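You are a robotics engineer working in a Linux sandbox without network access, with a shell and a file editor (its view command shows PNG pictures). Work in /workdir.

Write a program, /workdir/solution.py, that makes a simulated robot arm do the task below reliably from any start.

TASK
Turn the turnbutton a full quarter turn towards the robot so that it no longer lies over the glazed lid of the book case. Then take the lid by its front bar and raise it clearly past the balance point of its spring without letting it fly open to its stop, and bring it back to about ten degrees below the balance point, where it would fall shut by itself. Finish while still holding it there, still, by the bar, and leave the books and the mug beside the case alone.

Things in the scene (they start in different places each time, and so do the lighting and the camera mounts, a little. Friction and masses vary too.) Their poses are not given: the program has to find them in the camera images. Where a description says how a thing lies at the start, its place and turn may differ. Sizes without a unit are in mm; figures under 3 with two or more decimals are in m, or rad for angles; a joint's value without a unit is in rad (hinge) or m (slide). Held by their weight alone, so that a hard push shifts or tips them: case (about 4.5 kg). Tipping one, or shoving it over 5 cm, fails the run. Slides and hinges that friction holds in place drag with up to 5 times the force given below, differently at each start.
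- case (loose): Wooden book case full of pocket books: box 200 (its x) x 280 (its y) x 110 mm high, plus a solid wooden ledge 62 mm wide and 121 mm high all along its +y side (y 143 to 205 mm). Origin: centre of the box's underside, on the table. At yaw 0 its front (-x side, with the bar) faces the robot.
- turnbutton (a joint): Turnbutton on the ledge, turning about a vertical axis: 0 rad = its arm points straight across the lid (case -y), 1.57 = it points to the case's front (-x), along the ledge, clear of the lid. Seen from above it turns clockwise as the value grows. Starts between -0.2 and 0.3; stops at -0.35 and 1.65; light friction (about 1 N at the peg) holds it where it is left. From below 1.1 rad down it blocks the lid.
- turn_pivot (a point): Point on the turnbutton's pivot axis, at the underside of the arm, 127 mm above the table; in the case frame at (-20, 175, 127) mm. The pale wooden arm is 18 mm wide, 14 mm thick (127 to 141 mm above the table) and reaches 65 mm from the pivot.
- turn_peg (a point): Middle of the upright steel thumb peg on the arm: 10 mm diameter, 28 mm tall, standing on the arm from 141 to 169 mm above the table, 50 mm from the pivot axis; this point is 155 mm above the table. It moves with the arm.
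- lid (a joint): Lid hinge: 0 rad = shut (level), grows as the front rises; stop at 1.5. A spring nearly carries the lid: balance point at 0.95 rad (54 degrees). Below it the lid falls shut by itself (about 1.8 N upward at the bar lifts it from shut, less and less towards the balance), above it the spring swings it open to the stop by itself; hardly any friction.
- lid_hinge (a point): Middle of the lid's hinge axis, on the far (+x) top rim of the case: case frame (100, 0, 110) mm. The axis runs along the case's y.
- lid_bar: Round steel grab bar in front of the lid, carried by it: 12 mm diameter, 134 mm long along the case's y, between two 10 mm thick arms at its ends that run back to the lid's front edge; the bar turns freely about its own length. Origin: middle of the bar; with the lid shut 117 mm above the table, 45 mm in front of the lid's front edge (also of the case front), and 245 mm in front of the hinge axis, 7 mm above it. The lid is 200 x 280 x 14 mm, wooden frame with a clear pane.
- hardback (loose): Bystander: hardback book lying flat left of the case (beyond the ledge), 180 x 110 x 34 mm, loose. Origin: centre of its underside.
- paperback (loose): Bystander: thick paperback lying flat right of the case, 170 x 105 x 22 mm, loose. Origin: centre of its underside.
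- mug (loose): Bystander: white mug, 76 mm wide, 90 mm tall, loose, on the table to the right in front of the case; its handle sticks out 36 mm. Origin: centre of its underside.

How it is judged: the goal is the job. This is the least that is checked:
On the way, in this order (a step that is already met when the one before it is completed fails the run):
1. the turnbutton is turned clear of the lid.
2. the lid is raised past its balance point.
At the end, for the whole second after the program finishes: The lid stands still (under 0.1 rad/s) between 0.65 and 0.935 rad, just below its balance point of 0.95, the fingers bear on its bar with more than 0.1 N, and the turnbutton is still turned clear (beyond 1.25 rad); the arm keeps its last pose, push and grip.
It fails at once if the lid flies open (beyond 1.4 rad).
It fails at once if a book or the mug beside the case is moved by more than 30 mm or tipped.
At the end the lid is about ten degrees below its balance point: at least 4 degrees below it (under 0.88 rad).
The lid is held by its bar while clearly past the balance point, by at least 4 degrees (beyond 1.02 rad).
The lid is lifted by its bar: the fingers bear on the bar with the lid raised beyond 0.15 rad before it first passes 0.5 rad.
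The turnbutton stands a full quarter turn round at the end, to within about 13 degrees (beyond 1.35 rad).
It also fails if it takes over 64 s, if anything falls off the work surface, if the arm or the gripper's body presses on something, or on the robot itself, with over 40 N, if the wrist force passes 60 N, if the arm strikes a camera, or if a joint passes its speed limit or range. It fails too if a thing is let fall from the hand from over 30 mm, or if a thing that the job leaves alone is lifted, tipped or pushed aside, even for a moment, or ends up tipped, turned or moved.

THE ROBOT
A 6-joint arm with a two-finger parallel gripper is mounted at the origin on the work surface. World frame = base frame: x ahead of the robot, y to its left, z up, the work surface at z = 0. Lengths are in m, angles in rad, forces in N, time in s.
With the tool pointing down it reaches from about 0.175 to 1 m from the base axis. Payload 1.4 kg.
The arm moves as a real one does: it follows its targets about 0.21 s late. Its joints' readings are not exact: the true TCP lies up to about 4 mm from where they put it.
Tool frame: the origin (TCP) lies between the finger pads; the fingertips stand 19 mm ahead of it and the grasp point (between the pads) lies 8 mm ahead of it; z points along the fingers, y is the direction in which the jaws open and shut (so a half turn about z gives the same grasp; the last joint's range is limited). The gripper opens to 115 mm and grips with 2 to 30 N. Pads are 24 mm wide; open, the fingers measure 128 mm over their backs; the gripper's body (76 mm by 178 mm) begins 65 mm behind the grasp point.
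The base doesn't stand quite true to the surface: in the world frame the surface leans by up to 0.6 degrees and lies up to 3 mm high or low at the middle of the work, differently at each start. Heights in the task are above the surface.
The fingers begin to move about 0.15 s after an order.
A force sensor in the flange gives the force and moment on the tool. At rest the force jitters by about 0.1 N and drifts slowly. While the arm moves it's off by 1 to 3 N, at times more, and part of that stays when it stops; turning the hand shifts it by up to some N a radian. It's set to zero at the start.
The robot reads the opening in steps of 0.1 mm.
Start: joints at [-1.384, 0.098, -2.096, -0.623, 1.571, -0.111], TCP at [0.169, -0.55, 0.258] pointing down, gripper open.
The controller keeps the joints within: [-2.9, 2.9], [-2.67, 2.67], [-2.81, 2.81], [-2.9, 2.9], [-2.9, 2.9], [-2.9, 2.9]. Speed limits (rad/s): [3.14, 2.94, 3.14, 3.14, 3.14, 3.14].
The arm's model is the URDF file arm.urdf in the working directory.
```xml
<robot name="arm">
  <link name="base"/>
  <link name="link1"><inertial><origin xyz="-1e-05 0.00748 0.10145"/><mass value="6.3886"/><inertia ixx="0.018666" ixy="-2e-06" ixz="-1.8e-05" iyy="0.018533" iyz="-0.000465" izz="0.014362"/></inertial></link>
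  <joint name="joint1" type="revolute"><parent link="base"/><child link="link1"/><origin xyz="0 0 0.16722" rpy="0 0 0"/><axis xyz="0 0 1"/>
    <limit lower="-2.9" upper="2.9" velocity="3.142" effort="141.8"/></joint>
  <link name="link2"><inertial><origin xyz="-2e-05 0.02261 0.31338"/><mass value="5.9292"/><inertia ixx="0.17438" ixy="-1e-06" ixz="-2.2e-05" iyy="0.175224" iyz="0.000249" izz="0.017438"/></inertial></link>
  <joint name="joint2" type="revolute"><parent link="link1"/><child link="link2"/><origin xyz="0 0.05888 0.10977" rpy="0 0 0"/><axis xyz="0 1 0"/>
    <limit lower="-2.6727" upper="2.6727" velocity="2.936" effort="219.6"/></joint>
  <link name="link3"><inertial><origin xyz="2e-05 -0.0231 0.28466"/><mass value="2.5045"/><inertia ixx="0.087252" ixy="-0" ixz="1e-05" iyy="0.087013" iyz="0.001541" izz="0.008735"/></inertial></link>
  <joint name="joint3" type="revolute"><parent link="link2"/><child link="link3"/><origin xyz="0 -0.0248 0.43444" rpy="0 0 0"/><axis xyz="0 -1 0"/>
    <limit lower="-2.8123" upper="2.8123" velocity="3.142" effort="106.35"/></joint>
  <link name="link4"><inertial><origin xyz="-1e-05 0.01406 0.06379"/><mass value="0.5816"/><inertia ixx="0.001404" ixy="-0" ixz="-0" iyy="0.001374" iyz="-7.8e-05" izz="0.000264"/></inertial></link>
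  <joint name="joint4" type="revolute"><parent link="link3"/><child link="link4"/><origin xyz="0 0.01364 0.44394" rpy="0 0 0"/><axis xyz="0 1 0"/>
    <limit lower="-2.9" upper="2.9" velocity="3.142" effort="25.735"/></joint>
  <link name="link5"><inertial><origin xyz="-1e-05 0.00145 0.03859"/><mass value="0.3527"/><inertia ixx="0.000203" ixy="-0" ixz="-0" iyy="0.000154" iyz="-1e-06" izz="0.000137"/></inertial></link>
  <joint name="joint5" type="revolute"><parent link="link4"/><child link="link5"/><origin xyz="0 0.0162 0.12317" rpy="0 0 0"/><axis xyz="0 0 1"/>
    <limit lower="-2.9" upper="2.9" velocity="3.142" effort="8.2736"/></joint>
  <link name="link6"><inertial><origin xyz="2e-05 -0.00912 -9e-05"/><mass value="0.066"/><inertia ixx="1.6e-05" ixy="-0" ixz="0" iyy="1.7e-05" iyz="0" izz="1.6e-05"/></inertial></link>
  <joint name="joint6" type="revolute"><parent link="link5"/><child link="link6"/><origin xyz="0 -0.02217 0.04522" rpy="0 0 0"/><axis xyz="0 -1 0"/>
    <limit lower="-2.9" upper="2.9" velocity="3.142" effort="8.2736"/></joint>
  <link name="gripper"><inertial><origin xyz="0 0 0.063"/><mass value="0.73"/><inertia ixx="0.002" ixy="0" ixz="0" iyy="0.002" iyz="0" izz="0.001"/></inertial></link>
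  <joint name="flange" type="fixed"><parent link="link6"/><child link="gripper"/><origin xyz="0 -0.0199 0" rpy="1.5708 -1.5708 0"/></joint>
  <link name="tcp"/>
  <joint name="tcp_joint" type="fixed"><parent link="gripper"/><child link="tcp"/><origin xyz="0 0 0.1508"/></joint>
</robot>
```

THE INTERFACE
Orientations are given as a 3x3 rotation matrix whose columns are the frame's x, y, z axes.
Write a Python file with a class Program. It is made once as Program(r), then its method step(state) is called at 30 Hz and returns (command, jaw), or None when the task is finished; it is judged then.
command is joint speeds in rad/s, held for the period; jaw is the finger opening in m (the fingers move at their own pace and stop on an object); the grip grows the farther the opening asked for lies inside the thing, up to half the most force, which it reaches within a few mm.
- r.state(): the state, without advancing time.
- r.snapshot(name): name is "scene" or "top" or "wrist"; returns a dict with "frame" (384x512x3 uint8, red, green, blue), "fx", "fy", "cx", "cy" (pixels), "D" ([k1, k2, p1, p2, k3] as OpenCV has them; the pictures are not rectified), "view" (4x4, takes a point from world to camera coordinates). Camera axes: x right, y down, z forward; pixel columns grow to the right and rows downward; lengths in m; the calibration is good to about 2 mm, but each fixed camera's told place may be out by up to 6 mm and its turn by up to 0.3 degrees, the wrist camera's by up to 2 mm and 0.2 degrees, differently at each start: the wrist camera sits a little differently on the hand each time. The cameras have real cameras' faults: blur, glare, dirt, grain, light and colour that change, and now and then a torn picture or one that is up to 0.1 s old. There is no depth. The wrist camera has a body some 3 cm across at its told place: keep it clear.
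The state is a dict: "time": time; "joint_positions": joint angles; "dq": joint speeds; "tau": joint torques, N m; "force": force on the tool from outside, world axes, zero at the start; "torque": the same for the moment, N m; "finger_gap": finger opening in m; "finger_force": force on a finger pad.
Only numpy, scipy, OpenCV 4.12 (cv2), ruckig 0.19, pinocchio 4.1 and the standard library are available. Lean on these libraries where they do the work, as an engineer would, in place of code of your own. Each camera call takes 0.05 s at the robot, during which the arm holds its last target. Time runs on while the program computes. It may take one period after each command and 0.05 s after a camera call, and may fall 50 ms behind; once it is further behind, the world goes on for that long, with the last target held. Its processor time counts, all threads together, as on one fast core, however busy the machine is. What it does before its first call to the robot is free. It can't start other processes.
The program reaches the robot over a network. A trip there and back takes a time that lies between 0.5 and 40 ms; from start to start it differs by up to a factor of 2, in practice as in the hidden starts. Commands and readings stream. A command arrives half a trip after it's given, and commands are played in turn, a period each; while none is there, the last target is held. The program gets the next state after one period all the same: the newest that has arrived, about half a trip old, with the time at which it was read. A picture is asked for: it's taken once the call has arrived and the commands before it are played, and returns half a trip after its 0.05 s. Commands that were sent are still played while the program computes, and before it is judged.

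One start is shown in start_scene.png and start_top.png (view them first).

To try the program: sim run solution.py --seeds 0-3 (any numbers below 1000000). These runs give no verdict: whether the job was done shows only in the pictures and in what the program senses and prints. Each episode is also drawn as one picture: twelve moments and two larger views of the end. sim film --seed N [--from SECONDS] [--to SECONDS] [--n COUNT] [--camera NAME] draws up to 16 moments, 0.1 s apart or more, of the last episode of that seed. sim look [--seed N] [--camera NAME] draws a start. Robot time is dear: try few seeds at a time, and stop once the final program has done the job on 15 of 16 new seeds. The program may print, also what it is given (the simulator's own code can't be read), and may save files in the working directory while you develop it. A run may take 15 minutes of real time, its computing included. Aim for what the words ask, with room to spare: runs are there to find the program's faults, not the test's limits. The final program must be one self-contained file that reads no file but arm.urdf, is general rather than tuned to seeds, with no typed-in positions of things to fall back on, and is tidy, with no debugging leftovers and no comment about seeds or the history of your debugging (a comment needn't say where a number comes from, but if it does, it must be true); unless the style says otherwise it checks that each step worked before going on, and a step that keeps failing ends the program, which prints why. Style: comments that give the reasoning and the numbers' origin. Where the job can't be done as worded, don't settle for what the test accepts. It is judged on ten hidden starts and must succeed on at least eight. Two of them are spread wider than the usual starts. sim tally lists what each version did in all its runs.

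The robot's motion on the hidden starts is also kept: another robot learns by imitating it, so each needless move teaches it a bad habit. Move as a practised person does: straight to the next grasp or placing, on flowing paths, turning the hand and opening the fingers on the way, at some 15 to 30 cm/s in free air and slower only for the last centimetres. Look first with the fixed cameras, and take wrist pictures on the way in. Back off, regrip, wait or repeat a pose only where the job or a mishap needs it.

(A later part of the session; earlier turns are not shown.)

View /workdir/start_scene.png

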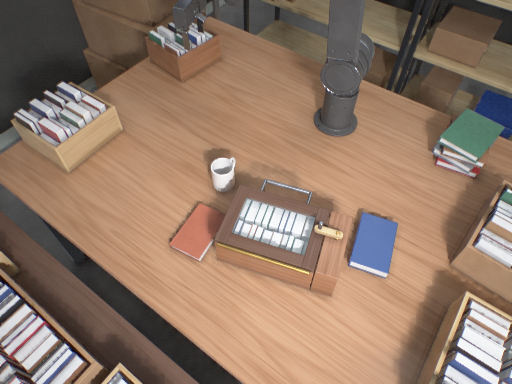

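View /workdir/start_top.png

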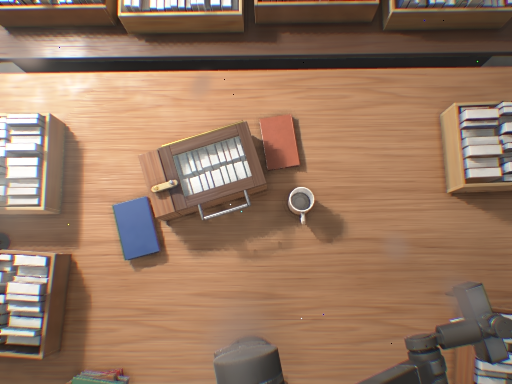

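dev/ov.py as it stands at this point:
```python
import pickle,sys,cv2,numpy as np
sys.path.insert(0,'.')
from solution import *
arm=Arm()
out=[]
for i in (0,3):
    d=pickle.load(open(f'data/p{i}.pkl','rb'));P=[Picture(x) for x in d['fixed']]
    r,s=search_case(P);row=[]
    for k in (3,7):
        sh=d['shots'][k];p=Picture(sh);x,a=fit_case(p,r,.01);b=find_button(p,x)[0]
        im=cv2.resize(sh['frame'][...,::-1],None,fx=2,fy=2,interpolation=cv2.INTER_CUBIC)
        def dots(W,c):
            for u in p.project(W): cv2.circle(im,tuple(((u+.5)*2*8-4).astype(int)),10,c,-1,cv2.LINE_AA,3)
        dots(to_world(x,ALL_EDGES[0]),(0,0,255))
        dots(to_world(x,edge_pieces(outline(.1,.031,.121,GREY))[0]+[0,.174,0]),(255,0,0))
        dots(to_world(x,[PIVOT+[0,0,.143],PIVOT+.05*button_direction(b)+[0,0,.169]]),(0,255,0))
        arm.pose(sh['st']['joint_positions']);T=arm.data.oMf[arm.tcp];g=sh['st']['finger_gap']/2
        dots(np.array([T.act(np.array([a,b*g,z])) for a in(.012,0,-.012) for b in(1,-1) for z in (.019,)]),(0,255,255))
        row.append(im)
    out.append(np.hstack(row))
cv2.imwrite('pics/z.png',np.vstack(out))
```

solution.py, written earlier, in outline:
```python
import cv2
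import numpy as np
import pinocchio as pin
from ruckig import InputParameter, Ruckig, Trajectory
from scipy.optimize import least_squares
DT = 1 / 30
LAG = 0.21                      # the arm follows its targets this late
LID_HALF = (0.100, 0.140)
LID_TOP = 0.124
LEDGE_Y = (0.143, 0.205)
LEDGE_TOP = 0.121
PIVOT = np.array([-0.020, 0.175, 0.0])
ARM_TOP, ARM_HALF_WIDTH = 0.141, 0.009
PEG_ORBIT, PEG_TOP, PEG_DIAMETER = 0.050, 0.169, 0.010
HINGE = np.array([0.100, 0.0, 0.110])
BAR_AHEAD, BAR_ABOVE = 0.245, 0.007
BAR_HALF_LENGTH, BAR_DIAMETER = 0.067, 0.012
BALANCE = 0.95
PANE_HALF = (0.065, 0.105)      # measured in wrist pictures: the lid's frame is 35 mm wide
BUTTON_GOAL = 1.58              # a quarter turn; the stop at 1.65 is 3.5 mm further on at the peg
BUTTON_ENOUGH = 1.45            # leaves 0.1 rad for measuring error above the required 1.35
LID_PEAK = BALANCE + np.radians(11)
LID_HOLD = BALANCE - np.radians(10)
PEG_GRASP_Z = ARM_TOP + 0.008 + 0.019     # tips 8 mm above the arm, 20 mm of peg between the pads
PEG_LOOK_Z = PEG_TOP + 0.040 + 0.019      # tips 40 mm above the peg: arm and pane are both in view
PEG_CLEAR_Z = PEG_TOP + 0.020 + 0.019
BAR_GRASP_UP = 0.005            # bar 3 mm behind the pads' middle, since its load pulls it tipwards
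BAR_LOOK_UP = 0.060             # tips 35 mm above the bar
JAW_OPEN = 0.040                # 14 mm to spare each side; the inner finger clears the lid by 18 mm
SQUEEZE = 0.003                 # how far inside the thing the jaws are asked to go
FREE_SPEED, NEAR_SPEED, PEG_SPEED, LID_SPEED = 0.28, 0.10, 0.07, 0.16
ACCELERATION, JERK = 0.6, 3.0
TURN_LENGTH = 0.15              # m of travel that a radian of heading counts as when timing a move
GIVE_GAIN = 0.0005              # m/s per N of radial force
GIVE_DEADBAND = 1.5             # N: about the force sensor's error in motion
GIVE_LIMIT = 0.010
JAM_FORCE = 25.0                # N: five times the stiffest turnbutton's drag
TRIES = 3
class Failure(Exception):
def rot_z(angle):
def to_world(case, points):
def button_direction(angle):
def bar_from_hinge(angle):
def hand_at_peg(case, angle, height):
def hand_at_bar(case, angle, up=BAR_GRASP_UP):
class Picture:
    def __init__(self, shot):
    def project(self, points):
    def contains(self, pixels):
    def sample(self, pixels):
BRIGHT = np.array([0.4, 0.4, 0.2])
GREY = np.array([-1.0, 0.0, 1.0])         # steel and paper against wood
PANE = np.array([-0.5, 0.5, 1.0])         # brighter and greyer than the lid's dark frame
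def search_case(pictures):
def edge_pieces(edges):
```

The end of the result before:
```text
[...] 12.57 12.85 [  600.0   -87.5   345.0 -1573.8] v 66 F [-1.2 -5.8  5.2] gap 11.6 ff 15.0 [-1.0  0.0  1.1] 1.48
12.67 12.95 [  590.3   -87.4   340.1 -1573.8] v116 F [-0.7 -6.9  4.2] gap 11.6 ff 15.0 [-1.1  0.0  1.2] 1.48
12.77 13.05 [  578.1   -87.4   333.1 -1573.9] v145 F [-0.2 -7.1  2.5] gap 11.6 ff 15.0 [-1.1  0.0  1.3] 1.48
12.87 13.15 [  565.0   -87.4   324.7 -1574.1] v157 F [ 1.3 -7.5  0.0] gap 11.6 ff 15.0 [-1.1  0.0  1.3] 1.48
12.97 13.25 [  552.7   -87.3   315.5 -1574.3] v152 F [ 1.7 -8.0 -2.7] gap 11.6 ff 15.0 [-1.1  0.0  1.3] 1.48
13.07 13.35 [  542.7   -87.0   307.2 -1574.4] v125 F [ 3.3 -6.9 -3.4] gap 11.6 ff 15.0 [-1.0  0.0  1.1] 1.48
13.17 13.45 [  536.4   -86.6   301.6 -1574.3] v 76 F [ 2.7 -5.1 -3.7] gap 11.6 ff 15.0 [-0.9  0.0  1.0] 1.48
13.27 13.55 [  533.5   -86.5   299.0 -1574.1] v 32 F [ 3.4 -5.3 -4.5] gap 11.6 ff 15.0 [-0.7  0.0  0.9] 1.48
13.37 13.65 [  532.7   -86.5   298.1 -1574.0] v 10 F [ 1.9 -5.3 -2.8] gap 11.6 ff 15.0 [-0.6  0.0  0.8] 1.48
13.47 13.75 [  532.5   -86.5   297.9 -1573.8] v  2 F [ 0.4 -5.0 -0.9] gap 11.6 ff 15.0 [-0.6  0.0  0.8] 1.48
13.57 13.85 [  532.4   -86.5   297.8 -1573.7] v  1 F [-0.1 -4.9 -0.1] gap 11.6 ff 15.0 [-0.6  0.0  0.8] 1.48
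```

View /workdir/pics/film_17_0.png

```bash
cd /workdir; cat > dev/ov.py <<'E'
import pickle,sys,cv2,glob,os,numpy as np
sys.path.insert(0,'.')
from solution import *
fs=['data/r%s.pkl'%a for a in sys.argv[1:]] or [max(glob.glob('data/r*'),key=os.path.getmtime)]
ims=[]
for f in fs:
  d=pickle.load(open(f,'rb'))
  for sh in d['shots']:
    if sh['name']!='wrist': continue
    p=Picture(sh);x,a=fit_case(p,sh['case'],.01);b,sc=find_button(p,x)
    print(f,round(sh['t'],2),((x-sh['case'])*1000).round(1),round(a,2),round(b,2),round(sc,2))
    Z=2 if len(fs)<3 else 1
    im=cv2.resize(sh['frame'][...,::-1],None,fx=Z,fy=Z,interpolation=cv2.INTER_CUBIC)
    def dots(W,c):
        for u in p.project(W): cv2.circle(im,tuple(((u+.5)*Z*8-4).astype(int)),10,c,-1,cv2.LINE_AA,3)
    dots(to_world(x,ALL_EDGES[0]),(0,0,255))
    dots(to_world(x,[PIVOT+[0,0,.143],PIVOT+.05*button_direction(b)+[0,0,.169]]),(0,255,0))
    ims.append(im)
n=2 if len(fs)<3 else 4
while len(ims)%n: ims.append(ims[0]*0)
cv2.imwrite('pics/z.png',np.vstack([np.hstack(ims[i:i+n]) for i in range(0,len(ims),n)]))
E
python3 dev/ov.py
```

View /workdir/pics/z.png

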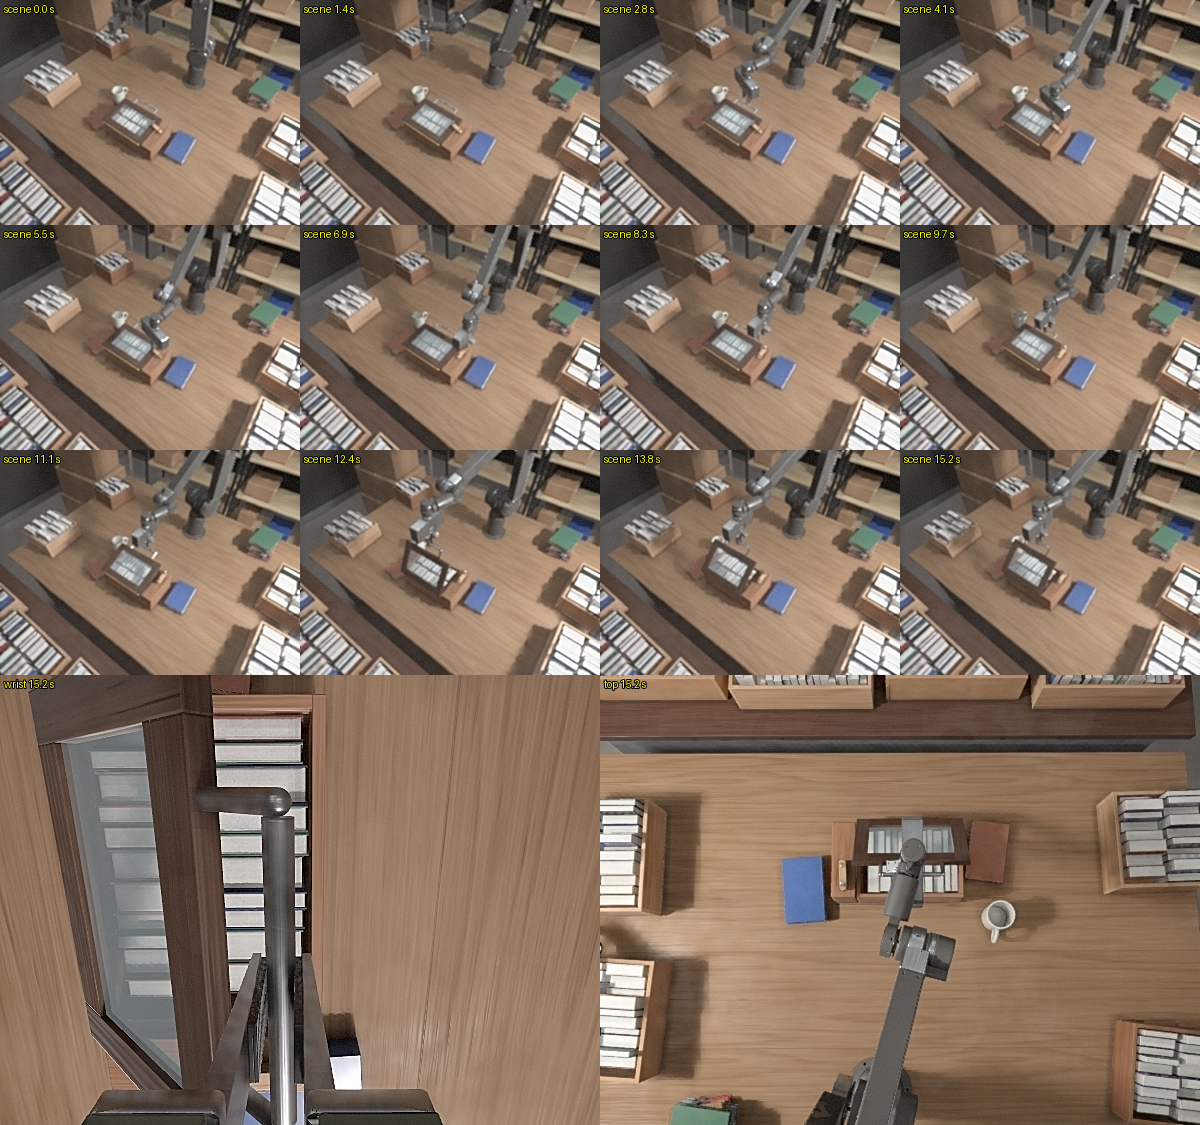

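```text
data/r-525_5143.pkl 3.23 [ 0.7 -0.9  4.8  5.5] 0.45 0.22 0.87
data/r-525_5143.pkl 3.37 [ 0.1 -3.7  3.2  3. ] 0.65 0.25 1.02
data/r-525_5143.pkl 6.77 [-0.6  1.4  2.8 -9.3] 1.0 1.48 0.5
```

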